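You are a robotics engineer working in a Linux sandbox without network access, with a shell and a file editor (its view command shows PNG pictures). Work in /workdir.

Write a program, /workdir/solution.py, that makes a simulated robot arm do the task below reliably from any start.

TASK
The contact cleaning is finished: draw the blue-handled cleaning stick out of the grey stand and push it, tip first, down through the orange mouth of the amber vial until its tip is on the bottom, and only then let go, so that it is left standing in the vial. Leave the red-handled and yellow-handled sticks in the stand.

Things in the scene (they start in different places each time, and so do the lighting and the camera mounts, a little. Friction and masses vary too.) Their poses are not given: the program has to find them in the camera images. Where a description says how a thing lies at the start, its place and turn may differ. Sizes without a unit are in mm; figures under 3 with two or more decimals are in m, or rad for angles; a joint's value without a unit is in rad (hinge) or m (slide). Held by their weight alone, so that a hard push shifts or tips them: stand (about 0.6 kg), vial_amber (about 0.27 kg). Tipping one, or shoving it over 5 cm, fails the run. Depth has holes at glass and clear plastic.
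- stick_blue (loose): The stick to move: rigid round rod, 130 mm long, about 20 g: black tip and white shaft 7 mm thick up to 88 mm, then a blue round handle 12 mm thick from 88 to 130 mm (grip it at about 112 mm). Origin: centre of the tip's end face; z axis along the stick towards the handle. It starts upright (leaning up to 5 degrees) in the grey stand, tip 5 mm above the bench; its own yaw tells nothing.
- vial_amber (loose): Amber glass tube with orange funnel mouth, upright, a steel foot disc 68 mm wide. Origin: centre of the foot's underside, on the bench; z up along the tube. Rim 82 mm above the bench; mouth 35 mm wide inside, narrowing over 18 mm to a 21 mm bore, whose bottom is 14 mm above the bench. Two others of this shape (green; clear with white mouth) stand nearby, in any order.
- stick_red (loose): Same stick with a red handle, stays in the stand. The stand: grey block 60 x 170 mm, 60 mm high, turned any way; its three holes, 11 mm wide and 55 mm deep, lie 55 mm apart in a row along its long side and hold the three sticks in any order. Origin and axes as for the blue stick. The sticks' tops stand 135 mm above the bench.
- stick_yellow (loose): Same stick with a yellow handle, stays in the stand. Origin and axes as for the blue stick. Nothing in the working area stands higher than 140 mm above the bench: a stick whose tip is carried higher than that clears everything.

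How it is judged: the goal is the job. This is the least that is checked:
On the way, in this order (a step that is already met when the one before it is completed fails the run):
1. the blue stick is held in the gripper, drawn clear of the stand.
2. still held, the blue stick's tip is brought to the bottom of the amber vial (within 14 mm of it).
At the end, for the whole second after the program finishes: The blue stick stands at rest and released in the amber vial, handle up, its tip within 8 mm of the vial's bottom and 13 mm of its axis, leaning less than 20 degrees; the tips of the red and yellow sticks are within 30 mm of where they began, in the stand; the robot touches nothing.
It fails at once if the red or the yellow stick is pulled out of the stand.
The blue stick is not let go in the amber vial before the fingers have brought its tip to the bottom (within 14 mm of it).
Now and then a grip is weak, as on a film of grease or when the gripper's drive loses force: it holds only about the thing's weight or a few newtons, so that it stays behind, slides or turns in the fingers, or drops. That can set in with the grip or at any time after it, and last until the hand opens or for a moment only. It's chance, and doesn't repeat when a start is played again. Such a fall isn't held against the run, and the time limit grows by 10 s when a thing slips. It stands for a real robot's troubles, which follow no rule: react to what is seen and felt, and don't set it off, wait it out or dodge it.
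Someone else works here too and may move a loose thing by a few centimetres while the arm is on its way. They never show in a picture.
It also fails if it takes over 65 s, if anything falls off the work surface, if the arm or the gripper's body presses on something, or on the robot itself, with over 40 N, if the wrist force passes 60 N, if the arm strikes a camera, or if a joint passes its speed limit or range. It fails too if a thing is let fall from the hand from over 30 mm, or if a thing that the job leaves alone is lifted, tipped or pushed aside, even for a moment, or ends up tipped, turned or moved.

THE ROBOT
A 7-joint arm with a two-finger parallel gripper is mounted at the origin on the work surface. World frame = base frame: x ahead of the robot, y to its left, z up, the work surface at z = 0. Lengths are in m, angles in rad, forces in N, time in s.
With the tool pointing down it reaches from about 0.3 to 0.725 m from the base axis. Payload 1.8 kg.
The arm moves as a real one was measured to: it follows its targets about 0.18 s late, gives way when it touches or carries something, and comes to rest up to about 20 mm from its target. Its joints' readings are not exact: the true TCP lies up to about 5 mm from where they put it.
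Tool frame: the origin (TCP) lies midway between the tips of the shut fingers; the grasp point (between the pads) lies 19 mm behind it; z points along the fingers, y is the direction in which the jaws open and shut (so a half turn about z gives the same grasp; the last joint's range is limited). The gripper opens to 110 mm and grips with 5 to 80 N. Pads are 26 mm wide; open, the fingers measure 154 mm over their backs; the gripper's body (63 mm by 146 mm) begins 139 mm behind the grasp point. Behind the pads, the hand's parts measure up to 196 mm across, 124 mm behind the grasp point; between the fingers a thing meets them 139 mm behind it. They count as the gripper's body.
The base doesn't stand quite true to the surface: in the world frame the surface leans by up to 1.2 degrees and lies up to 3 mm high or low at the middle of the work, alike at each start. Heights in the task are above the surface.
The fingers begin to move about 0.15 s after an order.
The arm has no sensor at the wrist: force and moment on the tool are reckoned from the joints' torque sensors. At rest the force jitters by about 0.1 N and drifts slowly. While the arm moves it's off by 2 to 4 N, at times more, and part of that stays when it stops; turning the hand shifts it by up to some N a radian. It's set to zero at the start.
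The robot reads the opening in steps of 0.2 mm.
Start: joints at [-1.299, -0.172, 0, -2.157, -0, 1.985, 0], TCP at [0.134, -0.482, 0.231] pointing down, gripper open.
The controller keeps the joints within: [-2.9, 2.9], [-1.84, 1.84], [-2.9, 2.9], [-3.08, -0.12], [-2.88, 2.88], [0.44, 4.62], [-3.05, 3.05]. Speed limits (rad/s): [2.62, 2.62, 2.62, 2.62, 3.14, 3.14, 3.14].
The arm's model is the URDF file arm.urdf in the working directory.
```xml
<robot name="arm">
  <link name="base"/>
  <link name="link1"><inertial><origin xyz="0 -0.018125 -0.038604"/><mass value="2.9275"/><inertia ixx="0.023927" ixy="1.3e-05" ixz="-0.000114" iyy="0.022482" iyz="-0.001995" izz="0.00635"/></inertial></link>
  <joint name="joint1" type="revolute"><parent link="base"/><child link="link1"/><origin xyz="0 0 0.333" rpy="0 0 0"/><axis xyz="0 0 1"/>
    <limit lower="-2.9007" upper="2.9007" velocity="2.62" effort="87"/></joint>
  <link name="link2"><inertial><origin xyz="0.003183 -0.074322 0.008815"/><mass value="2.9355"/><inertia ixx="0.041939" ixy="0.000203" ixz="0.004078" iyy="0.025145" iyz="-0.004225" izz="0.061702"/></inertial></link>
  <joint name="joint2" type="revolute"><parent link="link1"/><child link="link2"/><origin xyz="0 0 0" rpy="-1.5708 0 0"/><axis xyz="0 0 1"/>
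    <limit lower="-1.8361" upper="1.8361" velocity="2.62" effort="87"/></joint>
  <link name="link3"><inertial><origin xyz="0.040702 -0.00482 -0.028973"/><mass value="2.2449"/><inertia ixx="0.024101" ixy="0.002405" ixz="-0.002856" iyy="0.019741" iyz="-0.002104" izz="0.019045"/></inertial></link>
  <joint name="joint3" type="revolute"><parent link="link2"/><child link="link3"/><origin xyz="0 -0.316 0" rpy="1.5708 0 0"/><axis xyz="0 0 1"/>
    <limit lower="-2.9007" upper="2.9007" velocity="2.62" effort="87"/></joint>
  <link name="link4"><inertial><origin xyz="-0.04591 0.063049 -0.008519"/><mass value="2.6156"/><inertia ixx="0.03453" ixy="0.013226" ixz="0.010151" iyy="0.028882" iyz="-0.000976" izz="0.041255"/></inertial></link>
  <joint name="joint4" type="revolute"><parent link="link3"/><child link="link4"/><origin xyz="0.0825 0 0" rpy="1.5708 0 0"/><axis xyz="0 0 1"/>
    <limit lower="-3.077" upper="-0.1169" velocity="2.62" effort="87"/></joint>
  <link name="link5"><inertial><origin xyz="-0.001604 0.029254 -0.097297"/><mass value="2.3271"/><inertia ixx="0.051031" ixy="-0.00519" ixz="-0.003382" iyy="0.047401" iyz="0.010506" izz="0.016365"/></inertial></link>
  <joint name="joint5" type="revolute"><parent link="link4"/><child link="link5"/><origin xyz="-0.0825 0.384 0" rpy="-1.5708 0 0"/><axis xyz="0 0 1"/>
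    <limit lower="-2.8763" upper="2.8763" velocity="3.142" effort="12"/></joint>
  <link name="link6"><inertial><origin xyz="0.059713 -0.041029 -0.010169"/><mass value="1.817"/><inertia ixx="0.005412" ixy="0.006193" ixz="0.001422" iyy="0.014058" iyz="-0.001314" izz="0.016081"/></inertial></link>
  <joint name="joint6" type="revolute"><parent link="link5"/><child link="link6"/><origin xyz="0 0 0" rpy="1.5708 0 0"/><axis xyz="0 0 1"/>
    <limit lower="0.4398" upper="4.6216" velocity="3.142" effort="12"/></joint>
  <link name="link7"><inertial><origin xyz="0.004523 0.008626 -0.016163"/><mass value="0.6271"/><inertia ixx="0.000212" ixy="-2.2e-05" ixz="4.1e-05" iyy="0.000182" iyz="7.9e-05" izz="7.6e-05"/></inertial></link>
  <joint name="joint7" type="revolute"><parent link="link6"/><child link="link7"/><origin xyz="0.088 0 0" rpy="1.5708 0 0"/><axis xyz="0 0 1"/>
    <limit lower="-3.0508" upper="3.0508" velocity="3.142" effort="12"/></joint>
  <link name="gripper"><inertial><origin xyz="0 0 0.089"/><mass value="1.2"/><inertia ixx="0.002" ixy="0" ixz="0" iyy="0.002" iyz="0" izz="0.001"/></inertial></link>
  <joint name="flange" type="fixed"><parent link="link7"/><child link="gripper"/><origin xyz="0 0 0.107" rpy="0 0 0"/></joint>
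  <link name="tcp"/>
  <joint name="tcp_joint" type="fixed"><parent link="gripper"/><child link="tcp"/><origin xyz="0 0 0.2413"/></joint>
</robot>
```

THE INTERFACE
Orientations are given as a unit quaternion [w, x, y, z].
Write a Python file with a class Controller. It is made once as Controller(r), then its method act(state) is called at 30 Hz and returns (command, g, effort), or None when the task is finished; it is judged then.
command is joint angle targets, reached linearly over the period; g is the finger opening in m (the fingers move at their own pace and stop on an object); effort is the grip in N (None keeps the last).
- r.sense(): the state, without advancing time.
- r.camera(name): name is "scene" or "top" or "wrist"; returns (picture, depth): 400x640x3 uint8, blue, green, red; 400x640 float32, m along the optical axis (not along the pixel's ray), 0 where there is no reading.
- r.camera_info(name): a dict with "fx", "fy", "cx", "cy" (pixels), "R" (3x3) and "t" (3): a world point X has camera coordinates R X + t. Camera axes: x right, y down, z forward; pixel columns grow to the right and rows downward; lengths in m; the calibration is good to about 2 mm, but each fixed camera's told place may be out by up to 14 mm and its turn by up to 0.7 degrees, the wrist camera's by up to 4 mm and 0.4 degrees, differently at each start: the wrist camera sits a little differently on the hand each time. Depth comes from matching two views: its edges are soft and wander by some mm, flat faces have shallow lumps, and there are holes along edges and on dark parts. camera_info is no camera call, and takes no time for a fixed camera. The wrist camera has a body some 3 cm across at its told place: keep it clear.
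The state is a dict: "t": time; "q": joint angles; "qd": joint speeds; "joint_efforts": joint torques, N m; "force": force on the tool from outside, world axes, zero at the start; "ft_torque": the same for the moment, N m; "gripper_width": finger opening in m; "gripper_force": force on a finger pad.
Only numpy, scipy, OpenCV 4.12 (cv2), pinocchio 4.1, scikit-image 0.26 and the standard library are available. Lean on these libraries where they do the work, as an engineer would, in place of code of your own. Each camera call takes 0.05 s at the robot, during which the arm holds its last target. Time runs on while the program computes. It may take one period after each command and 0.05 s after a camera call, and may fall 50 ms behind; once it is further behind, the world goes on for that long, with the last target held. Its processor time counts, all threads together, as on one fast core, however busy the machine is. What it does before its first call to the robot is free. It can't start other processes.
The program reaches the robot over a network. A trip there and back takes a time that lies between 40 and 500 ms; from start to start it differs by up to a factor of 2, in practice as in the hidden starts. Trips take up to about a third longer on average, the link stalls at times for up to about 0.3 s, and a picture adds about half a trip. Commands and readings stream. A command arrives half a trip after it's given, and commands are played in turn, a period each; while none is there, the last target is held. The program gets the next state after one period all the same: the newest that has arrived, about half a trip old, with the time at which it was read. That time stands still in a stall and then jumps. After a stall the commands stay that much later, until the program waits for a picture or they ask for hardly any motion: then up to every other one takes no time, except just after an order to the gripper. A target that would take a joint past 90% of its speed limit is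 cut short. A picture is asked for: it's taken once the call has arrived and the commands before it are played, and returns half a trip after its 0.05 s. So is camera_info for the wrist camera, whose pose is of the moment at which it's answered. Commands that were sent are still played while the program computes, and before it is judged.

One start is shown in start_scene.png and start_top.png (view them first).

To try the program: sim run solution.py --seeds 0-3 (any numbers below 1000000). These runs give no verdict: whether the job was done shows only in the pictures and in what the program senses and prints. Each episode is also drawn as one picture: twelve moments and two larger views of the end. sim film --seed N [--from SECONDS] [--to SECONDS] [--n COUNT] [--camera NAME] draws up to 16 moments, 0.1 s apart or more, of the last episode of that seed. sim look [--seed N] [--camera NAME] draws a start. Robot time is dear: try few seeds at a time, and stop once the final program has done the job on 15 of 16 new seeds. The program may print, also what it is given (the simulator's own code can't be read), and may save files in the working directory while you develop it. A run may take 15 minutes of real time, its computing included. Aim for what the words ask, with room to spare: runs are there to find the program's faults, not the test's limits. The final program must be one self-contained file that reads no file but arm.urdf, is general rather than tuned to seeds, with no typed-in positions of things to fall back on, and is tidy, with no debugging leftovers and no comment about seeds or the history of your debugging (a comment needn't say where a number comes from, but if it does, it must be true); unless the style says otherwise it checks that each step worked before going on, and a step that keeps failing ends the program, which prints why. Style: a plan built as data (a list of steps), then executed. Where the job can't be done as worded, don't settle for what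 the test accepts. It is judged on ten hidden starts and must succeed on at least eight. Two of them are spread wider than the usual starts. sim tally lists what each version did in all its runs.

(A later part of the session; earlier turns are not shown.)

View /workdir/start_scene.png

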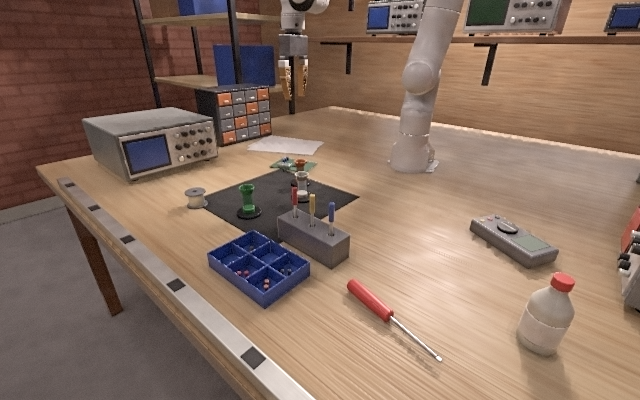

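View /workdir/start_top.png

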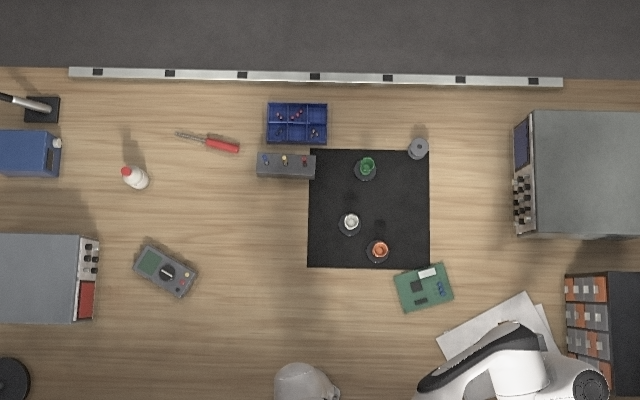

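```bash
cd /workdir; cat > solution.py <<'E'
"""Move the blue cleaning stick from the grey stand into the amber vial.

The top camera tells roughly where the stand and the vial are. Everything fine is measured with
the wrist camera, relative to the fingers: the stick in the stand, the stick in the hand, the
vial's mouth. The bottom of the vial is found by touch. PLAN lists the steps and where to resume
when one fails; Controller executes it.
"""
import collections

import cv2
import numpy as np
import pinocchio as pin
from scipy.optimize import least_squares

DT = 1 / 30
EX, EY, UP = np.eye(3)

# The things, in m.
STICK_LENGTH, SHAFT_LENGTH, GRIP_AT = 0.130, 0.088, 0.112
SHAFT_RADIUS, HANDLE_RADIUS = 0.0035, 0.006
STAND_WIDTH, STAND_LENGTH, STAND_HEIGHT = 0.060, 0.170, 0.060
HOLE_MIDDLE = 0.027                      # along the stick, half way up the hole it stands in
RIM_HEIGHT, VIAL_DEPTH, FUNNEL_DEPTH = 0.082, 0.068, 0.018
MOUTH_RADIUS, BORE_RADIUS, VIAL_WALL = 0.0175, 0.0105, 0.0025
CARRY_HEIGHT = 0.160                     # of the tip; clears everything in the working area

# The hand.
GRASP_DEPTH, PAD_HALF_WIDTH = 0.019, 0.013
WIDE_OPEN, GRIP_FORCE = 0.110, 40.0
EMPTY_WIDTH = 0.002
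TOUCH_FORCE = 4.5


class Failed(Exception):
    """A step did not work."""


class Dropped(Failed):
    """The stick has left the fingers."""


# ---------------------------------------------------------------------------------- geometry

def unit(v):
    return v / np.linalg.norm(v)


def angle(a, b):
    return np.degrees(np.arccos(np.clip(a @ b, -1, 1)))


def across(v, axis):
    """The part of v (or of each of its rows) that is perpendicular to the axis."""
    return v - np.multiply.outer(v @ axis, axis)


def frame(z, x):
    """Rotation with the given z axis and its x axis as near to x as can be."""
    z = unit(z)
    x = unit(across(x, z))
    return np.column_stack([x, np.cross(z, x), z])


def swivel(a, b):
    """The smallest rotation that takes direction a to direction b."""
    return pin.Quaternion.FromTwoVectors(a, b).matrix()


def shifted(pose, shift):
    return pin.SE3(pose.rotation, pose.translation + shift)


def blend(a, b, u):
    turn = pin.exp3(u * pin.log3(b.rotation @ a.rotation.T))
    return pin.SE3(turn @ a.rotation, (1 - u) * a.translation + u * b.translation)


def ease(duration):
    """Shares of the way, one for each period, of a motion with least jerk."""
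    u = np.linspace(0, 1, int(duration / DT) + 1)[1:]
    return u ** 3 * (10 - 15 * u + 6 * u * u)


def thin(points, most):
    return points[::len(points) // most + 1]


class Stick(collections.namedtuple("Stick", "tip axis")):
    """A stick's pose; the axis points from the tip to the handle."""

    def at(self, along):
        return self.tip + along * self.axis

    def moved(self, pose):
        return Stick(pose.act(self.tip), pose.rotation @ self.axis)

    def along(self, points):
        return (points - self.tip) @ self.axis

    def distance(self, points):
        """Signed distance of the points from the stick's surface."""
        along = self.along(points)
        radial = np.linalg.norm(across(points - self.tip, self.axis), axis=-1)

        def cylinder(low, high, radius):
            a, r = np.maximum(low - along, along - high), radial - radius
            return np.hypot(np.maximum(a, 0), np.maximum(r, 0)) + np.minimum(np.maximum(a, r), 0)

        return np.minimum(cylinder(0, SHAFT_LENGTH + 0.01, SHAFT_RADIUS),
                          cylinder(SHAFT_LENGTH, STICK_LENGTH, HANDLE_RADIUS))

    def gap(self, other):
        """How far the two handles are apart."""
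        return np.linalg.norm(self.at(GRIP_AT) - other.at(GRIP_AT))


class Bench:
    """The work surface: the plane in which most of the given points lie."""

    def __init__(self, points):
        points = thin(points[np.abs(points[:, 2]) < 0.05], 3000).astype(float)
        if len(points) < 100:
            raise Failed("the bench is not in view")
        design = np.column_stack([points[:, :2], np.ones(len(points))])
        fit = np.array([0, 0, np.median(points[:, 2])])
        for band in (0.02, 0.012, 0.007, 0.004):
            near = np.abs(design @ fit - points[:, 2]) < band
            fit = np.linalg.lstsq(design[near], points[near, 2], rcond=None)[0]
        self.normal = unit(np.array([-fit[0], -fit[1], 1]))
        self.offset = fit[2] * self.normal[2]

    def height(self, points):
        return points @ self.normal - self.offset

    def at_height(self, point, height):
        return point + (height - self.height(point)) * self.normal


# --------------------------------------------------------------------------------------- arm

class Arm:
    """Kinematics, and a servo that makes up for the arm's softness and joint friction.

    The gains and frictions are fitted to recorded motions of this arm. The motion methods are
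    generators of commands.
    """

    K_JOINT = np.array([40, 30, 50, 25, 35, 25, 10.0])
    D_JOINT = np.array([4.4, 5.8, 6.0, 5.4, 2.9, 2.05, 0.93])
    K_FLANGE = np.array([400.0] * 3 + [11.2] * 3)
    D_FLANGE = np.array([35.0] * 3 + [1.5] * 3)
    ROTOR = np.array([0.13, 0.16, 0.12, 0.11, 0.10, 0.09, 0.04])
    FRICTION = np.array([0.86, 1.16, 0.63, 1.06, 0.81, 0.54, 0.45])
    BIAS = np.array([-0.30, -0.24, -0.39, -0.07, -0.02, -0.15, -0.045])
    SAG_FORCE = 3.08
    LOW = np.array([-2.9, -1.84, -2.9, -3.08, -2.88, 0.44, -3.05])
    HIGH = np.array([2.9, 1.84, 2.9, -0.12, 2.88, 4.62, 3.05])
    LIMIT_MARGIN = np.array([0.2, 0.2, 0.2, 0.15, 0.2, 0.4, 0.12])
    IK_WEIGHT = np.array([1, 1, 0.05, 1, 1, 1, 1.0])
    SWING_SPEED = np.array([1.2, 1.0, 1.2, 1.2, 1.6, 1.6, 1.8])
    STILL = np.zeros(7)

    def __init__(self):
        self.model = pin.buildModelFromUrdf("arm.urdf")
        self.data = self.model.createData()
        self.tcp = self.model.getFrameId("tcp")
        self.flange = self.model.getFrameId("gripper")
        self.state = self.q = self.ref = None
        self.fresh = True
        self.sent = collections.deque(maxlen=20)
        self.forces = collections.deque(maxlen=30)
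        self.trim = np.zeros(7)
        self.opening = WIDE_OPEN

    def observe(self, state):
        self.fresh = self.state is None or state["t"] > self.state["t"]
        self.state, self.q = state, np.array(state["q"])
        if self.fresh:
            self.forces.append(np.array(state["force"]))
        if self.ref is None:
            self.ref = self.q

    @property
    def pose(self):
        return self.fk(self.q)

    @property
    def target(self):
        return self.fk(self.ref)

    @property
    def width(self):
        return self.state["gripper_width"]

    def force(self, samples):
        return np.median(list(self.forces)[-samples:], axis=0)

    def fk(self, q):
        pin.framesForwardKinematics(self.model, self.data, q)
        return self.data.oMf[self.tcp].copy()

    def jacobian(self, q, link):
        return pin.computeFrameJacobian(self.model, self.data, q, link, pin.LOCAL_WORLD_ALIGNED)

    def ik(self, pose, q):
        """Joint angles for the pose, found from q; None when it is out of reach."""
        for _ in range(40):
            now = self.fk(q)
            error = np.r_[pose.translation - now.translation, pin.log3(pose.rotation @ now.rotation.T)]
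            if np.abs(error).max() < 1e-6:
                return q
            jac = self.jacobian(q, self.tcp)
            weighted = jac * self.IK_WEIGHT
            step = weighted.T @ np.linalg.solve(weighted @ jac.T + 1e-5 * np.eye(6), error)
            q = np.clip(q + step / max(1, np.abs(step).max() / 0.4),
                        self.LOW + self.LIMIT_MARGIN, self.HIGH - self.LIMIT_MARGIN)
        return None

    def postures(self, pose):
        """Joint angles for a far pose, sought from a plain elbow-up posture."""
        wrist = pose.act(-0.35 * UP)
        if np.hypot(*wrist[:2]) < 0.28:
            return []
        heading = np.arctan2(wrist[1], wrist[0])
        found = []
        for roll in (-1.6, 1.6):
            q = self.ik(pose, np.array([heading, 0.2, 0, -2.0, 0, 2.2, roll]))
            if q is not None and q[3] < -0.7 and not any(np.abs(q - p).max() < 0.5 for p in found):
                found.append(q)
        return found

    def swing_time(self, q):
        return max(1.0, 1.875 * (np.abs(q - self.ref) / self.SWING_SPEED).max())

    def path_error(self):
        """Joint error against the nearest point of the recent path, so that lag does not count."""
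        past = np.array(self.sent)[:-3]
        if len(past) < 2:
            return self.STILL
        start, span = past[:-1], np.diff(past, axis=0)
        u = np.clip(((self.q - start) * span).sum(1) / ((span ** 2).sum(1) + 1e-12), 0, 1)
        errors = start + u[:, None] * span - self.q
        return errors[np.argmin((errors ** 2).sum(1))]

    def drive(self, q, qd=STILL, qdd=STILL, error=STILL, gain=0.0):
        """The command that makes the arm pass q with speed qd and acceleration qdd."""
        jac = self.jacobian(q, self.flange)
        stiffness = jac.T * self.K_FLANGE @ jac + np.diag(self.K_JOINT)
        damping = jac.T * self.D_FLANGE @ jac + np.diag(self.D_JOINT)
        inertial = pin.rnea(self.model, self.data, q, qd, qdd) + self.ROTOR * qdd
        inertial -= pin.computeGeneralizedGravity(self.model, self.data, q)
        direction = np.where(np.abs(qd) > 0.004, np.sign(qd), np.clip(qd / 0.004 + error / 0.0006, -1, 1))
        if self.fresh:
            self.trim += gain * DT * (stiffness @ error - 0.2 * self.trim)
            self.trim = np.clip(self.trim, -0.8 * self.FRICTION, 0.8 * self.FRICTION)
        torque = (damping @ qd + inertial + 0.97 * self.FRICTION * direction
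                  + self.BIAS + self.SAG_FORCE * jac[2] + self.trim)
        self.ref = q
        self.sent.append(q)
        command = np.clip(q + np.linalg.solve(stiffness, torque), self.LOW + 0.03, self.HIGH - 0.03)
        return command, self.opening, GRIP_FORCE

    def play(self, path, gain=1.0, until=None):
        """Follow joint angles, one set each period. Returns whether `until` cut it short."""
        path = np.array([self.ref, *path, path[-1]])
        for before, q, after in zip(path, path[1:], path[2:]):
            if until and until():
                return True
            speed, acceleration = (after - before) / (2 * DT), (after - 2 * q + before) / DT ** 2
            yield self.drive(q, speed, acceleration, self.path_error(), gain)
        return False

    def straight(self, goal, shares):
        start, path = self.target, [self.ref]
        for u in shares:
            q = self.ik(blend(start, goal, u), path[-1])
            if q is None or np.abs(q - path[-1]).max() > 2.0 * DT:
                raise Failed("the arm cannot follow a straight line there")
            path.append(q)
        return path[1:]

    def line(self, goal, pace=1.0):
        """Move the tool along a straight line and come to rest."""
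        start = self.target
        turn = np.linalg.norm(pin.log3(goal.rotation @ start.rotation.T))
        way = max(np.linalg.norm(goal.translation - start.translation), 0.4 * turn)
        yield from self.play(self.straight(goal, ease((0.3 + 2.8 * np.sqrt(way)) / pace)))
        yield from self.settle()

    def swing(self, q):
        """Move to joint angles and come to rest."""
        yield from self.play(self.ref + np.outer(ease(self.swing_time(q)), q - self.ref))
        yield from self.settle()

    def feel(self, shift, speed, limit=TOUCH_FORCE, until=lambda: False):
        """Shift the tool at an even speed until a force opposes it. Returns whether one did."""
        steps = max(2, int(np.linalg.norm(shift) / speed / DT))
        path = self.straight(shifted(self.target, shift), np.arange(1, steps + 1) / steps)
        before = self.force(10)

        def opposed():
            return (before - self.force(4)) @ unit(shift) > limit

        if not (yield from self.play(path, gain=0, until=lambda: opposed() or until())):
            yield from self.rest(0.3)
        return opposed()

    def relax(self):
        """Stop pressing: stay where the arm has come to."""
        self.sent.clear()
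        self.ref = self.q
        yield from self.rest(0.4)

    def settle(self):
        """Wait, for a limited time, until the fingers and a tip beyond them are on target."""
        for k in range(45):
            arrived = k >= 7
            now, goal = self.pose, self.target
            miss = max(np.linalg.norm(now.act(p) - goal.act(p)) for p in (0 * UP, 0.09 * UP))
            if arrived and miss < 0.0009 and np.abs(self.state["qd"]).max() < 0.01:
                break
            yield self.drive(self.ref, error=self.ref - self.q if arrived else self.path_error(), gain=1.5)
        else:
            yield from self.rest(0.3)
        yield self.drive(self.ref)

    def rest(self, duration):
        for _ in range(round(duration / DT)):
            yield self.drive(self.ref)

    def fingers(self, opening):
        """Order an opening and wait until the fingers have reached it or stopped on something."""
        start, self.opening = self.width, opening
        for _ in range(50):
            last = self.width
            yield self.drive(self.ref)
            stopped = self.fresh and abs(self.width - last) < 0.0003 and abs(self.width - start) > 0.003
            if stopped or abs(self.width - opening) < 0.001:
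                return


# ------------------------------------------------------------------------------------ vision

class View:
    """A picture with a world point for each pixel."""

    def __init__(self, picture, depth, info, camera):
        rows, columns = np.indices(depth.shape, dtype=np.float32)
        local = np.dstack([(columns - info["cx"]) / info["fx"] * depth,
                           (rows - info["cy"]) / info["fy"] * depth, depth]).astype(np.float32)
        self.points = cv2.transform(local, camera.homogeneous[:3])
        self.valid = depth > 0
        self.eye = camera.translation.copy()
        self.picture = cv2.GaussianBlur(picture, (3, 3), 0.6)
        self.hue, self.saturation, _ = cv2.split(cv2.cvtColor(self.picture, cv2.COLOR_BGR2HSV))
        x, y = self.points[..., 0], self.points[..., 1]
        self.in_reach = self.valid & (x > 0.1) & (x * x + y * y < 0.8 ** 2)
        self.bench = Bench(self.points[::4, ::4][self.in_reach[::4, ::4]])
        self.heights = self.bench.height(self.points)

    def layer(self, low, high):
        return self.in_reach & (self.heights > low) & (self.heights < high)

    def blobs(self, mask, least):
        """Row and column indices of each connected part of the mask that has enough pixels."""
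        closed = cv2.morphologyEx(mask.astype(np.uint8), cv2.MORPH_CLOSE, np.ones((3, 3), np.uint8))
        count, labels, stats, _ = cv2.connectedComponentsWithStats(closed)
        rows, columns = np.nonzero(mask)
        owner = labels[rows, columns]
        for k in range(1, count):
            if stats[k, cv2.CC_STAT_AREA] >= least:
                yield rows[owner == k], columns[owner == k]

    def near(self, centre, radius, mask):
        points = self.points[mask]
        return points[np.linalg.norm(points - centre, axis=1) < radius].astype(float)

    def in_tool(self, tool):
        return (self.points[self.valid] - tool.translation) @ tool.rotation


def camera_pose(info):
    return pin.SE3(np.array(info["R"], float), np.array(info["t"], float)).inverse()


def finger_offset(points, width):
    """How far the open fingers, seen as points in the tool frame, appear from where they are."""
    points = points[(points[:, 2] > -0.06) & (points[:, 2] < -0.015) & (np.abs(points[:, 0]) < 0.025)]
    fronts, inners = [], []
    for side in (-1, 1):
        finger = points[np.abs(side * points[:, 1] - width / 2 - 0.005) < 0.015]
        if len(finger) < 200:
            raise Failed("the fingers are not in the wrist picture")
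        fronts.append(np.percentile(finger[:, 0], 90))
        inners.append(np.median(finger[np.abs(finger[:, 0] - fronts[-1] + 0.011) < 0.005, 1]))
    return np.array([np.mean(fronts) - PAD_HALF_WIDTH, np.mean(inners), 0])


def find_stand(view):
    """Centre of the stand's top and the direction of its row of holes."""
    grey = view.layer(STAND_HEIGHT - 0.018, STAND_HEIGHT + 0.018) & (view.saturation < 80)
    grey = cv2.morphologyEx(grey.astype(np.uint8), cv2.MORPH_OPEN, np.ones((3, 3), np.uint8)) > 0
    found = []
    for blob in view.blobs(grey, 300):
        points = view.points[blob].astype(float)
        variances, directions = np.linalg.eigh(np.cov(points[:, :2].T))
        width, length = np.sqrt(12 * variances)
        misfit = abs(width - STAND_WIDTH) + abs(length - STAND_LENGTH) / 2
        misfit += abs(np.median(view.heights[blob]) - STAND_HEIGHT)
        found.append((misfit, points.mean(0), np.r_[directions[:, 1], 0]))
    if not found or min(f[0] for f in found) > 0.05:
        raise Failed("the stand is not to be seen")
    return min(found, key=lambda f: f[0])[1:]


def orange(view):
    """Pixels of the funnel's colour at the funnel's height."""
    return (view.layer(RIM_HEIGHT - 0.028, RIM_HEIGHT + 0.012)
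            & (view.hue >= 2) & (view.hue <= 18) & (view.saturation > 95))


def find_mouth(view):
    """Rough centre of the amber vial's rim: the most strongly orange thing of its size."""
    mask, found = orange(view), []
    for blob in view.blobs(mask, 25):
        points = view.points[blob].astype(float)
        centre = np.median(points, axis=0)
        spread = np.percentile(np.linalg.norm((points - centre)[:, :2], axis=1), 90)
        beside = view.near(centre + 0.03 * UP, 0.04, view.layer(RIM_HEIGHT + 0.02, 0.2))
        red = (view.hue[blob] <= 14) & (view.saturation[blob] > 120)
        if 0.010 < spread < 0.032 and len(beside) < 0.4 * len(points):
            found.append((red.sum() + 0.1 * len(points), view.bench.at_height(centre, RIM_HEIGHT)))
    if not found:
        raise Failed("the amber vial is not to be seen")
    return max(found, key=lambda f: f[0])[1]


def fit_mouth(view, guess):
    """Centre of the amber vial's rim, from a fit of its funnel to a close view."""
    points = thin(view.near(guess, 0.09, orange(view)), 800)
    if len(points) < 80:
        raise Failed("the amber vial is not under the hand")
    normal = view.bench.normal
    throat = np.array([BORE_RADIUS + VIAL_WALL / 2, -FUNNEL_DEPTH])
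    wall = np.array([MOUTH_RADIUS - BORE_RADIUS, FUNNEL_DEPTH - VIAL_WALL / 2])

    def distance(centre):
        offset = points - centre
        profile = np.column_stack([np.linalg.norm(across(offset, normal), axis=1), offset @ normal]) - throat
        nearest = np.outer(np.clip(profile @ wall / (wall @ wall), -0.3, 1), wall)
        return np.linalg.norm(profile - nearest, axis=1) - VIAL_WALL / 2

    start = view.bench.at_height(np.median(points, axis=0), RIM_HEIGHT)
    for scale in (0.004, 0.001):
        start = least_squares(distance, start, loss="cauchy", f_scale=scale, x_scale=0.001, max_nfev=20).x
    if np.mean(np.abs(distance(start)) < 0.0025) < 0.5:
        raise Failed("the orange thing under the hand is not shaped like the funnel")
    return view.bench.at_height(start, RIM_HEIGHT)


def refine_stick(stick, points, scale):
    """The pose near the given one that puts the stick's surface best through the points."""
    centre, basis = stick.at(GRIP_AT), swivel(UP, stick.axis)

    def posed(p):
        axis = basis @ unit(np.array([p[3], p[4], 0.05]))
        return Stick(centre + p[:3] - GRIP_AT * axis, axis)

    fit = least_squares(lambda p: np.r_[posed(p).distance(points), 0.05 * p], np.zeros(5),
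                        loss="cauchy", f_scale=scale, x_scale=0.001, max_nfev=15)
    return posed(fit.x)


def shaft_seen(stick, points, eye):
    """The length of shaft along which the points lie on the side that faces the eye."""
    along = stick.along(points)
    facing = across(points - stick.tip, stick.axis) @ unit(across(eye - stick.tip, stick.axis)) > 0
    on = (np.abs(stick.distance(points)) < 0.0015) & facing & (along > 0) & (along < SHAFT_LENGTH)
    return 0.004 * np.count_nonzero(np.bincount((along[on] / 0.004).astype(int)) >= 2)


def blue_handles(view):
    """The points of each blue thing that is no larger than the handle, the biggest first."""
    blue, green, red = cv2.split(view.picture.astype(np.float32))
    mask = view.layer(0.001, 0.17) & (blue > 1.3 * red + 4) & (blue > 1.18 * green + 2)
    found = []
    for blob in view.blobs(mask, 40):
        points = view.points[blob].astype(float)
        offsets = points - np.median(points, axis=0)
        spans = offsets @ np.linalg.svd(offsets, full_matrices=False)[2].T
        length, width, _ = np.percentile(spans, 95, axis=0) - np.percentile(spans, 5, axis=0)
        if 0.007 < length < 0.06 and 0.004 < width < 0.018:
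            found.append(points)
    return sorted(found, key=len, reverse=True)


def fit_loose_stick(view, handle):
    """The stick that has these blue points as its handle, or None if there is no such stick."""
    handle = thin(handle, 300)
    centre = np.median(handle, axis=0)
    others = view.near(centre, 0.12, view.layer(0.0025, 0.17))
    top = handle[handle[:, 2] > np.percentile(handle[:, 2], 90) - 0.003].mean(0)
    lengthwise = np.linalg.svd(handle - centre, full_matrices=False)[2][0]
    middle = centre + 0.004 * unit(centre - view.eye)
    guesses = [Stick(middle - (SHAFT_LENGTH + STICK_LENGTH) / 2 * axis, axis) for axis in (lengthwise, -lengthwise)]
    if view.bench.height(top) > 0.1:
        guesses = [g for g in guesses if g.axis[2] > 0.3] + [Stick(top - STICK_LENGTH * UP, UP)]
    found = []
    for stick in guesses:
        stick = refine_stick(stick, handle, 0.001)
        for band in (0.005, 0.002):
            close = others[np.abs(stick.distance(others)) < band]
            stick = refine_stick(stick, np.vstack([handle, thin(close, 500)]), 0.0006)
        share = np.mean(np.abs(stick.distance(handle)) < 0.0015)
        shaft = shaft_seen(stick, others, view.eye)
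        standing = angle(stick.axis, UP) < 30
        if share > 0.6 and shaft > (0.01 if standing else 0.04) and view.bench.height(stick.tip) > -0.008:
            found.append((share + 3 * shaft, stick))
    return max(found, key=lambda f: f[0])[1] if found else None


def fit_held_stick(points, eye):
    """The stick between the pads, from points in the tool frame; it may have slid and turned."""
    points = points[(np.abs(points[:, 1]) < 0.0025) & (points[:, 2] > -0.11)]
    points = points[np.linalg.norm(points, axis=1) < 0.135]
    pad = -0.012 * UP
    weights = np.linalg.norm(points - eye, axis=1) ** 2
    best = (0, None)
    for turn in np.radians(np.arange(-16, 100, 2)):
        axis = -np.array([np.sin(turn), 0, np.cos(turn)])
        side = np.cross(axis, EY)
        votes, edges = np.histogram((points - pad) @ side, np.arange(-0.025, 0.025, 0.001), weights=weights)
        votes = np.convolve(votes, np.ones(4), "valid")
        if votes.max() > best[0]:
            best = (votes.max(), Stick(pad + (edges[votes.argmax() + 2] - 0.0045) * side, axis))
    if best[1] is None:
        raise Failed("no stick is seen in the hand")
    slides = [Stick(best[1].at(-along), best[1].axis) for along in np.arange(0.03, 0.145, 0.002)]
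    stick = max(slides, key=lambda s: np.exp(-(s.distance(points) / 0.0015) ** 2).sum())
    for band in (0.004, 0.002):
        fit = refine_stick(stick, points[np.abs(stick.distance(points)) < band], 0.0006)
        axis = unit(across(fit.axis, EY))
        stick = Stick(across(fit.at(GRIP_AT), EY) - GRIP_AT * axis, axis)
    if shaft_seen(stick, points, eye) < 0.012:
        raise Failed("the stick in the hand cannot be made out")
    return stick


class HeightMap:
    """Heights of what stands on the bench, for moves with the hand tilted."""

    CELL, CORNER, SHAPE = 0.004, np.array([-0.3, -1.0]), (350, 500)

    def __init__(self, views, stick=None):
        """Later views replace earlier ones wherever they see. The stick is left out."""
        heights = np.zeros(self.SHAPE, np.float32)
        for view in views:
            keep = view.valid & (view.heights > -0.02) & (view.heights < 0.21)
            points, above = view.points[keep], view.heights[keep]
            if stick is not None:
                above = np.where(stick.distance(points) < 0.005, 0, above)
            seen = np.full(self.SHAPE, -1, np.float32)
            np.maximum.at(seen, self.cells(points), np.where(above < 0.006, 0, above).astype(np.float32))
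            heights = np.where(seen < 0, heights, seen)
        self.bench = views[-1].bench
        self.tight = heights
        self.wide = cv2.dilate(heights, np.ones((11, 11), np.uint8))

    def cells(self, points):
        index = ((points[:, :2] - self.CORNER) / self.CELL).astype(int)
        return tuple(np.clip(index, 0, np.array(self.SHAPE) - 1).T)

    def is_free(self, tool, opening):
        """Whether the hand fits at this pose, with room around its body, camera and wrist."""
        def room(points, heights):
            points = points @ tool.rotation.T + tool.translation
            return (self.bench.height(points) - heights[self.cells(points)]).min()

        fingers = grid((-PAD_HALF_WIDTH, PAD_HALF_WIDTH, 7), (-1, 1, 8), (-0.14, 0, 21))
        thickness = np.minimum(0.006 - 0.36 * fingers[:, 2], 0.04)
        fingers[:, 1] = np.sign(fingers[:, 1]) * opening / 2 + fingers[:, 1] * thickness
        return room(fingers, self.tight) > -0.003 and room(HAND_BODY, self.wide) > 0.015


def grid(*ranges):
    return np.stack(np.meshgrid(*(np.linspace(*r) for r in ranges)), axis=-1).reshape(-1, 3)


HAND_BODY = np.vstack([grid((-0.032, 0.032, 3), (-0.098, 0.098, 8), (-0.25, -0.14, 5)),    # gripper
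                       grid((0.05, 0.10, 3), (-0.01, 0.04, 3), (-0.245, -0.2, 3)),         # camera
                       grid((-0.07, 0.07, 5), (-0.07, 0.07, 5), (-0.43, -0.27, 5))])       # wrist


# --------------------------------------------------------------------------------------- job

class Job:
    """The steps of the plan. Each is a generator of commands and raises Failed if it did not work."""

    def __init__(self, robot, arm):
        self.robot, self.arm = robot, arm
        self.lens = self.mount = None     # the wrist camera's optics, and its pose in the tool frame
        self.overview = self.vantage = self.view = None
        self.stand = self.row = self.mouth = None
        self.handle = None                # roughly where the blue handle is
        self.stick = None                 # the loose stick, in the world
        self.held = None                  # the gripped stick, in the tool frame
        self.lost_at = None               # where the tool was when the fingers last held the stick

    # Looking

    def look(self):
        picture, depth = self.robot.camera("wrist")
        self.arm.observe(self.robot.sense())
        self.view = View(picture, depth, self.lens, self.arm.pose * self.mount)
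        return self.view

    def look_at_loose_stick(self, near, within):
        view = self.look()
        for handle in blue_handles(view)[:6]:
            if np.linalg.norm(np.median(handle, axis=0) - near) < within:
                stick = fit_loose_stick(view, handle)
                if stick is not None:
                    return stick
        raise Failed("the blue stick is not where it was")

    def look_at_held_stick(self):
        """Measure the stick in the hand. Returns its pose in the world."""
        view = self.look()
        self.check_held()
        self.held = fit_held_stick(view.in_tool(self.arm.pose), self.mount.translation)
        return self.held.moved(self.arm.pose)

    def is_empty(self):
        return self.arm.width < EMPTY_WIDTH

    def check_held(self):
        if self.is_empty():
            raise Dropped("the stick has slipped out of the fingers")

    def is_standing(self):
        return angle(self.stick.axis, UP) < 30

    # Poses and moves

    def upright_pose(self, along, point, tool=None):
        """The tool pose, turned as little as can be, with the held stick upright through the point."""
        rotation = (self.arm.target if tool is None else tool).rotation
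        rotation = swivel(rotation @ self.held.axis, self.view.bench.normal) @ rotation
        return pin.SE3(rotation, point - rotation @ self.held.at(along))

    def hand_down(self, point):
        """The tool pointing down at the point, its jaws across the stand's row."""
        return pin.SE3(frame(-UP, self.row), point)

    def swing_to(self, pose):
        postures = self.arm.postures(pose)
        if not postures:
            raise Failed("the place is out of reach")
        yield from self.arm.swing(min(postures, key=self.arm.swing_time))

    def rise_to(self, height):
        tool = self.arm.target
        if tool.translation[2] < height - 0.005:
            yield from self.arm.line(shifted(tool, (height - tool.translation[2]) * UP))

    def free_posture(self, poses, obstacles):
        """Joint angles for poses[0] that are safe to swing to and to go on from through the others."""
        arm = self.arm
        for first in sorted(arm.postures(poses[0]), key=arm.swing_time):
            way = [arm.fk(arm.ref + u * (first - arm.ref)) for u in np.linspace(0, 1, 12)]
            q = first
            for a, b in zip(poses, poses[1:]):
                for u in np.linspace(0.25, 1, 4):
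                    way.append(blend(a, b, u))
                    q = None if q is None else arm.ik(way[-1], q)
            if (q is not None and np.abs(q - first).max() < 1.0
                    and min(tool.translation[2] for tool in way[:12]) > min(way[0].translation[2], way[11].translation[2]) - 0.04
                    and all(obstacles.is_free(tool, arm.opening) for tool in way)):
                return first
        return None

    # Steps

    def survey(self):
        """Place the wrist camera by the fingers it sees; find stand and vial from above."""
        yield from self.arm.fingers(WIDE_OPEN)
        self.lens = self.robot.camera_info("wrist")
        self.arm.observe(self.robot.sense())
        self.mount = self.arm.pose.inverse() * camera_pose(self.lens)
        self.mount = shifted(self.mount, -finger_offset(self.look().in_tool(self.arm.pose), self.arm.width))
        info = self.robot.camera_info("top")
        self.overview = View(*self.robot.camera("top"), info, camera_pose(info))
        self.stand, row = find_stand(self.overview)
        self.row = row if row @ np.cross(self.stand, UP) > 0 else -row
        self.mouth = find_mouth(self.overview)

    def search(self):
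        """With an empty hand, find the blue handle: in the stand, or wherever it has fallen."""
        yield from self.arm.fingers(0.06 if self.arm.target.translation[2] < 0.15 else WIDE_OPEN)
        yield from self.rise_to(0.2)
        self.arm.opening = WIDE_OPEN
        places = [(self.stand, 0.27)] if self.lost_at is None else [(self.lost_at, 0.33)]
        places += [(place, 0.38) for place in (self.stand, self.mouth, 0.35 * (self.stand + self.mouth))]
        for place, height in places:
            point = place[:2] - 0.04 * self.row[:2]
            point *= min(1, 0.62 / np.linalg.norm(point))
            yield from self.swing_to(self.hand_down(np.r_[point, height]))
            self.vantage = self.look()
            for handle in blue_handles(self.vantage)[:6]:
                self.handle = np.median(handle, axis=0)
                if self.vantage.bench.height(self.handle) > 0.095 or fit_loose_stick(self.vantage, handle):
                    return
        raise Failed("the blue stick is nowhere to be seen")

    def study(self):
        """Measure the stick's pose from just above it."""
        self.arm.opening = 0.06
        for _ in range(4):
            top = self.view.bench.at_height(self.handle, 0.175)
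            yield from self.swing_to(self.hand_down(top - 0.005 * self.row))
            self.stick = self.look_at_loose_stick(self.handle, 0.15)
            moved = np.linalg.norm((self.stick.at(GRIP_AT) - self.handle)[:2])
            self.handle = self.stick.at(GRIP_AT)
            if moved < 0.012:
                return
        raise Failed("the blue stick keeps moving")

    def straddle(self):
        """Bring the open fingers to either side of the handle."""
        yield from (self.straddle_standing() if self.is_standing() else self.straddle_fallen())

    def straddle_standing(self):
        self.arm.opening = 0.05
        for depth in (-0.012, STICK_LENGTH - GRIP_AT + GRASP_DEPTH):
            for _ in range(3):
                aimed = self.stick
                yield from self.arm.line(pin.SE3(frame(-aimed.axis, self.row), aimed.at(STICK_LENGTH - depth)))
                self.stick = self.look_at_loose_stick(aimed.at(GRIP_AT), 0.1)
                if self.stick.gap(aimed) < 0.002:
                    break
                if depth > 0 and self.stick.gap(aimed) > 0.008:
                    raise Failed("the blue stick was moved")
            else:
                raise Failed("the fingers do not centre on the handle")

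    def fallen_grasp(self, tilt, along):
        """The hand leaning back over the handle's end, with the pads' lower corners on the handle."""
        forward = unit(across(-self.stick.axis, UP))
        tilt = np.radians(min(tilt, angle(self.stick.axis, UP)))
        rotation = frame(np.sin(tilt) * forward - np.cos(tilt) * UP, forward)
        corner = self.stick.at(along) - (HANDLE_RADIUS - 0.001) * UP
        return pin.SE3(rotation, corner + PAD_HALF_WIDTH * rotation[:, 0])

    def straddle_fallen(self):
        arm = self.arm
        obstacles = HeightMap([self.overview, self.vantage, self.view], self.stick)
        yield from self.rise_to(0.24)
        for tilt, arm.opening, along in FALLEN_GRASPS:
            grasp = self.fallen_grasp(tilt, along)
            if obstacles.is_free(grasp, arm.opening):
                q = self.free_posture([shifted(grasp, 0.2 * UP), grasp], obstacles)
                if q is not None:
                    break
        else:
            raise Failed("there is no room to grip the fallen stick")
        yield from arm.swing(q)
        for height in (0.04, 0.010):
            aimed = self.stick
            yield from arm.line(shifted(self.fallen_grasp(tilt, along), height * UP))
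            self.stick = self.look_at_loose_stick(aimed.at(GRIP_AT), 0.05)
            if self.stick.gap(aimed) > 0.012:
                raise Failed("the fallen stick has rolled on")
        yield from arm.line(shifted(self.fallen_grasp(tilt, along), 0.008 * UP))
        if (yield from arm.feel(-0.021 * UP, 0.015)):
            yield from arm.relax()
            yield from arm.line(shifted(arm.pose, 0.001 * UP))

    def grip(self):
        """Close on the handle; the pads must meet it and carry the force ordered."""
        yield from self.arm.fingers(0.0)
        yield from self.arm.rest(0.15)
        if not 0.005 < self.arm.width < 0.016:
            raise Failed(f"the fingers closed to {self.arm.width * 1000:.1f} mm, not on the handle")
        self.held = self.stick.moved(self.arm.pose.inverse())
        if self.arm.state["gripper_force"] < 0.7 * GRIP_FORCE:
            raise Failed(f"the pads press with only {self.arm.state['gripper_force']:.0f} N")

    def loosen(self):
        """Lift a little, straightening a standing stick in its hole; set it back if it slips."""
        lift, gripped = 0.02 * self.view.bench.normal, self.arm.target
        before = self.held
        if self.is_standing():
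            yield from self.arm.line(self.upright_pose(HOLE_MIDDLE, self.stick.at(HOLE_MIDDLE) + lift))
        else:
            yield from self.arm.line(shifted(gripped, lift))
        self.look_at_held_stick()
        slid = before.along(self.held.at(GRIP_AT)) - GRIP_AT
        if slid < -0.006 or self.arm.state["gripper_force"] < 0.7 * GRIP_FORCE:
            yield from self.arm.line(shifted(gripped, max(0, -slid) * UP))
            raise Failed("the grip is weak")

    def draw(self):
        """Lift the stick straight up until its tip clears everything."""
        for _ in range(3):
            stick = self.held.moved(self.arm.target)
            hanging = self.held.along(-GRASP_DEPTH * UP)
            lack = CARRY_HEIGHT + hanging - self.view.bench.height(stick.at(hanging))
            if lack < 0.008:
                return
            yield from self.arm.line(shifted(self.arm.target, lack * self.view.bench.normal))
            self.look_at_held_stick()
        raise Failed("the stick does not come up with the hand")

    def carry(self):
        """Bring the stick, upright, over the amber vial."""
        above = self.view.bench.at_height(self.mouth, CARRY_HEIGHT)
        if angle(self.held.axis, -UP) < 15:
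            turn = swivel(unit(across(self.arm.target.translation, UP)), unit(across(above, UP)))
            yield from self.swing_to(self.upright_pose(0, above, pin.SE3(turn, np.zeros(3)) * self.arm.target))
        else:
            yield from self.carry_tilted(above)
        self.check_held()

    def carry_tilted(self, above):
        """The stick sits askew in the hand: choose the side from which the hand comes."""
        obstacles = HeightMap([self.overview, self.vantage])
        choices = []
        for yaw in np.radians(np.arange(0, 360, 20)):
            over = self.upright_pose(0, above, pin.SE3(pin.exp3(yaw * UP), np.zeros(3)) * self.arm.target)
            inserted = shifted(over, (RIM_HEIGHT - VIAL_DEPTH - 0.015 - CARRY_HEIGHT) * UP)
            if obstacles.is_free(inserted, 0.07):
                q = self.free_posture([over, inserted], obstacles)
                if q is not None:
                    cramped = np.maximum(0, 0.7 - np.minimum(q - self.arm.LOW, self.arm.HIGH - q)).sum()
                    choices.append((self.arm.swing_time(q) + 5 * cramped, q))
        if not choices:
            raise Failed("there is no room for the tilted hand at the vial")
        yield from self.arm.swing(min(choices, key=lambda c: c[0])[1])
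        yield from self.arm.line(self.upright_pose(0, self.view.bench.at_height(above, RIM_HEIGHT + 0.035)))

    def aim(self):
        """Hold the tip just over the middle of the mouth, as seen in one picture."""
        for _ in range(5):
            stick = self.look_at_held_stick()
            self.mouth, normal = fit_mouth(self.view, self.mouth), self.view.bench.normal
            goal = self.mouth + 0.014 * normal
            off = stick.tip - goal
            if np.linalg.norm(across(off, normal)) < 0.002 and abs(off @ normal) < 0.008 and angle(stick.axis, normal) < 2:
                return
            if off @ normal < -0.008:
                yield from self.arm.line(shifted(self.arm.target, -(off @ normal) * normal))
            yield from self.arm.line(self.upright_pose(0, goal))
        raise Failed("the tip does not centre over the mouth")

    def insert(self):
        """Push the stick down the bore until the bottom stops it."""
        arm, normal = self.arm, self.view.bench.normal
        start = self.held

        def to_bottom(stick):
            return (stick.tip - self.mouth) @ normal + VIAL_DEPTH

        touched = yield from arm.feel((0.010 - to_bottom(self.held.moved(arm.target))) * normal,
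                                      0.045, 6.0, self.is_empty)
        for _ in range(3):
            if not touched:
                self.check_held()
                way = max(0, to_bottom(self.held.moved(arm.target))) + 0.014
                touched = yield from arm.feel(-way * normal, 0.015, until=self.is_empty)
            self.check_held()
            yield from arm.rest(0.15)
            stick = self.look_at_held_stick()
            self.mouth = fit_mouth(self.view, self.mouth)
            pushed_back = start.along(self.held.tip) > 0.002
            if np.linalg.norm(across(stick.tip - self.mouth, normal)) > BORE_RADIUS + 0.001:
                raise Failed("the tip has missed the bore")
            if to_bottom(stick) < 0.005 and (touched or pushed_back):
                return
            if touched:
                yield from arm.relax()
                touched = False
        raise Failed("the tip does not reach the bottom")

    def release(self):
        """Let go and take the hand away."""
        yield from self.arm.relax()
        yield from self.arm.fingers(0.075)
        if self.arm.width < 0.06:
            raise Failed("the fingers do not open")
        tool = self.arm.target
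        yield from self.arm.line(shifted(tool, 0.03 * UP - 0.045 * tool.rotation[:, 2]))

    def verify(self):
        """The stick must be seen standing on the vial's bottom."""
        if angle(self.held.axis, -UP) > 15:
            yield from self.rise_to(0.24)
            yield from self.swing_to(self.hand_down(self.view.bench.at_height(self.mouth, 0.2)))
        yield from self.arm.rest(0.2)
        stick = self.look_at_loose_stick(self.mouth, 0.1)
        normal = self.view.bench.normal
        off = stick.tip - (fit_mouth(self.view, self.mouth) - VIAL_DEPTH * normal)
        lean, aside = angle(stick.axis, normal), np.linalg.norm(across(off, normal))
        report = f"tip {off @ normal * 1000:.1f} mm over the bottom, {aside * 1000:.1f} mm off the axis, lean {lean:.1f} deg"
        if abs(off @ normal) > 0.008 or aside > 0.013 or lean > 20:
            raise Failed(report)
        print("The stick stands in the vial:", report)


# Ways to grip a fallen stick, best first: tilt of the hand (degrees), opening, place on the stick.
FALLEN_GRASPS = [(tilt, opening, along) for tilt in (40, 30, 20, 12)
                 for opening in (0.036, 0.022) for along in (0.112, 0.122, 0.100)]

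Step = collections.namedtuple("Step", "name action resume tries")

# A failed step is taken up again from `resume`; a dropped stick always from "search".
PLAN = [
    Step("survey", Job.survey, resume="survey", tries=3),
    Step("search", Job.search, resume="search", tries=2),
    Step("study", Job.study, resume="search", tries=3),
    Step("straddle", Job.straddle, resume="search", tries=3),
    Step("grip", Job.grip, resume="search", tries=4),
    Step("loosen", Job.loosen, resume="search", tries=4),
    Step("draw", Job.draw, resume="draw", tries=4),
    Step("carry", Job.carry, resume="draw", tries=3),
    Step("aim", Job.aim, resume="draw", tries=4),
    Step("insert", Job.insert, resume="draw", tries=4),
    Step("release", Job.release, resume="release", tries=2),
    Step("verify", Job.verify, resume="search", tries=2),
]


class Controller:
    def __init__(self, r):
        cv2.setNumThreads(1)
        self.arm = Arm()
        self.job = Job(r, self.arm)
        self.commands = self.execute(PLAN)

    def act(self, state):
        self.arm.observe(state)
        if self.arm.opening == 0 and not self.job.is_empty():
            self.job.lost_at = self.arm.pose.translation.copy()
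        return next(self.commands, None)

    def execute(self, plan):
        names = [step.name for step in plan]
        failures = collections.Counter()
        index = 0
        while index < len(plan):
            step = plan[index]
            try:
                yield from step.action(self.job)
                index += 1
            except Failed as why:
                failures[step.name] += 1
                print(f"{self.arm.state['t']:.1f} s, {step.name} failed: {why}")
                if failures[step.name] >= step.tries:
                    print(f"Giving up: {step.name} failed {step.tries} times.")
                    return
                index = names.index("search" if isinstance(why, Dropped) else step.resume)
        print(f"Done after {self.arm.state['t']:.1f} s.")
E
cat > off.py <<'E'
import pickle,sys,glob,time
from solution import *
np.set_printoptions(precision=4,suppress=True,linewidth=150)
a=Arm()
for f in sys.argv[1:]:
    log,sh=pickle.load(open(f,'rb'));print(f)
    v=View(sh[0]['im'],sh[0]['d'],sh[0]['i'],camera_pose(sh[0]['i']));m=find_mouth(v);print(find_stand(v),m,v.bench.normal)
    off=None
    for s in sh[2:]:
        if s['n']!='wrist':continue
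        T=a.fk(s['st']['q']);mount=T.inverse()*camera_pose(s['i'])
        if off is None:
            off=finger_offset(View(s['im'],s['d'],s['i'],T*mount).in_tool(T),s['st']['gripper_width']);print('off',off);continue
        mount=shifted(mount,-off);t0=time.process_time();v=View(s['im'],s['d'],s['i'],T*mount);o=[s.get('tag'),v.bench.normal,round(v.bench.offset,4)]
        t1=time.process_time()
        if s['st']['gripper_force']>1:
            h=fit_held_stick(v.in_tool(T),mount.translation);o+=['held',h.tip,h.axis,h.moved(T).tip,v.bench.height(h.moved(T).tip).round(4)]
        else:
            for h in blue_handles(v):
                k=fit_loose_stick(v,h);o+=[len(h),k and (k.tip,k.axis,k.at(.112),v.bench.height(k.tip).round(4))]
        try:o+=['mouth',fit_mouth(v,m)]
        except Failed as e:pass
        print(*o,f'{t1-t0:.3f} {time.process_time()-t1:.3f}')
E
OMP_NUM_THREADS=1 python3 off.py d/p3* d/probe3563.pkl
```

```text
d/p3_473272.pkl
(array([0.4656, 0.2613, 0.0486]), array([0.0793, 0.9968, 0.    ])) [ 0.583  -0.3722  0.0702] [-0.0182 -0.0065  0.9998]
off [0.0021 0.0009 0.    ]
stick [-0.018  -0.0047  0.9998] -0.0089 247 (array([0.4615, 0.3179, 0.0062]), array([0.0621, 0.0063, 0.998 ]), array([0.4685, 0.3186, 0.1179]), np.float64(0.0052)) 0.009 0.056
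stick [-0.018  -0.0046  0.9998] -0.0091 375 (array([0.4761, 0.3177, 0.0059]), array([-0.0532,  0.0147,  0.9985]), array([0.4702, 0.3193, 0.1177]), np.float64(0.0049)) 0.006 0.061
around [-0.0181 -0.0042  0.9998] -0.0093 714 (array([0.4715, 0.3199, 0.0052]), array([-0.011 , -0.0078,  0.9999]), array([0.4703, 0.319 , 0.1172]), np.float64(0.0046)) 0.006 0.059
closed [-0.018  -0.0042  0.9998] -0.0092 held [-0.0025  0.      0.0927] [-0.0072  0.     -1.    ] [0.4692 0.3176 0.0056] 0.005 0.006 0.039
lifted [-0.0178 -0.0051  0.9998] -0.0088 held [-0.0051  0.      0.0927] [ 0.0142  0.     -0.9999] [0.4696 0.3203 0.1549] 0.1537 0.005 0.032
vial [-0.0178 -0.0084  0.9998] -0.0081 held [-0.0051  0.      0.0928] [ 0.0157  0.     -0.9999] [ 0.5863 -0.3658  0.1474] 0.1481 mouth [ 0.5766 -0.3634  0.0811] 0.007 0.047
vial [-0.017  -0.0095  0.9998] -0.0075 held [-0.0048  0.      0.0928] [ 0.0135  0.     -0.9999] [ 0.5779 -0.3598  0.0972] 0.0983 mouth [ 0.575  -0.3646  0.0809] 0.006 0.040
in [-0.0156 -0.0117  0.9998] -0.0061 held [-0.0052  0.      0.0929] [ 0.0144  0.     -0.9999] [ 0.5771 -0.3604  0.0372] 0.0385 mouth [ 0.5767 -0.3672  0.0806] 0.005 0.042
bottom [-0.0149 -0.0122  0.9998] -0.0057 held [-0.0058  0.      0.0886] [ 0.0221  0.     -0.9998] [ 0.5771 -0.3611  0.0117] 0.0133 mouth [ 0.5767 -0.3643  0.0804] 0.005 0.049
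end [-0.0171 -0.0102  0.9998] -0.0072 489 None 210 None mouth [ 0.5767 -0.3643  0.081 ] 0.005 0.103
d/p3_535146.pkl
(array([0.5476, 0.1263, 0.0437]), array([0.2732, 0.962 , 0.    ])) [ 0.6541 -0.2374  0.0675] [-0.0166 -0.0096  0.9998]
off [-0.0003 -0.0002  0.    ]
stick [-0.0207 -0.0047  0.9998] -0.0122 266 (array([0.5458, 0.063 , 0.0032]), array([-0.0458,  0.0302,  0.9985]), array([0.5407, 0.0663, 0.115 ]), np.float64(0.0038)) 0.005 0.062
stick [-0.0206 -0.0033  0.9998] -0.0122 420 (array([0.549 , 0.0606, 0.0034]), array([-0.0711,  0.0539,  0.996 ]), array([0.541 , 0.0666, 0.115 ]), np.float64(0.0041)) 0.005 0.062
around [-0.021  -0.0011  0.9998] -0.0123 784 (array([0.5437, 0.066 , 0.0032]), array([-0.0291,  0.0059,  0.9996]), array([0.5405, 0.0666, 0.1151]), np.float64(0.004)) 0.005 0.058
closed [-0.0209 -0.002   0.9998] -0.0124 held [0.0167 0.     0.0627] [-0.1848  0.     -0.9828] [0.5345 0.049  0.0357] 0.0368 0.005 0.038
lifted [-0.0207 -0.0057  0.9998] -0.0122 held [-0.0033  0.      0.0953] [ 0.0205  0.     -0.9998] [0.5403 0.068  0.1524] 0.1529 0.005 0.031
vial [-0.0178 -0.0048  0.9998] -0.0102 held [-0.0035  0.      0.0954] [ 0.0206  0.     -0.9998] [ 0.6529 -0.2387  0.1446] 0.1442 mouth [ 0.6536 -0.2423  0.0823] 0.005 0.044
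vial [-0.0161 -0.0056  0.9999] -0.009 held [-0.0033  0.      0.0953] [ 0.0196  0.     -0.9998] [ 0.6554 -0.2379  0.0948] 0.0946 mouth [ 0.6532 -0.2426  0.0822] 0.005 0.039
in [-0.0154 -0.0073  0.9999] -0.0081 held [-0.0031  0.      0.0953] [ 0.0139  0.     -0.9999] [ 0.6552 -0.2381  0.0347] 0.0344 mouth [ 0.6532 -0.2447  0.0822] 0.005 0.045
bottom [-0.0148 -0.0076  0.9999] -0.0079 held [-0.003   0.      0.0954] [ 0.0169  0.     -0.9999] [ 0.656  -0.2389  0.0121] 0.0121 mouth [ 0.6528 -0.2443  0.0819] 0.005 0.044
end [-0.0159 -0.0061  0.9999] -0.0088 232 (array([ 0.6387, -0.2214,  0.0151]), array([ 0.1335, -0.1549,  0.9789]), array([ 0.6537, -0.2388,  0.1247]), np.float64(0.0151)) mouth [ 0.6532 -0.2422  0.0821] 0.005 0.067
d/probe3563.pkl
(array([0.4983, 0.148 , 0.0543]), array([-0.3086,  0.9512,  0.    ])) [ 0.5505 -0.2566  0.0716] [-0.0172 -0.0166  0.9997]
off [-0.0026 -0.0026  0.    ]
None [-0.0168 -0.0059  0.9998] -0.0061 162 (array([0.5052, 0.1179, 0.0076]), array([0.0263, 0.0855, 0.996 ]), array([0.5082, 0.1275, 0.1191]), np.float64(0.0044)) 0.005 0.054
None [-0.0167 -0.0049  0.9998] -0.0061 258 (array([0.5134, 0.118 , 0.0074]), array([-0.0339,  0.0733,  0.9967]), array([0.5096, 0.1262, 0.119 ]), np.float64(0.0043)) 0.006 0.062
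None [-0.0171 -0.0096  0.9998] -0.0058 223 None 145 (array([0.5234, 0.1297, 0.0056]), array([-0.119 , -0.0208,  0.9927]), array([0.51  , 0.1274, 0.1168]), np.float64(0.0012)) mouth [ 0.551  -0.2727  0.083 ] 0.005 0.107
None [-0.0182 -0.0087  0.9998] -0.0065 392 None mouth [ 0.5515 -0.2734  0.0831] 0.006 0.063
```

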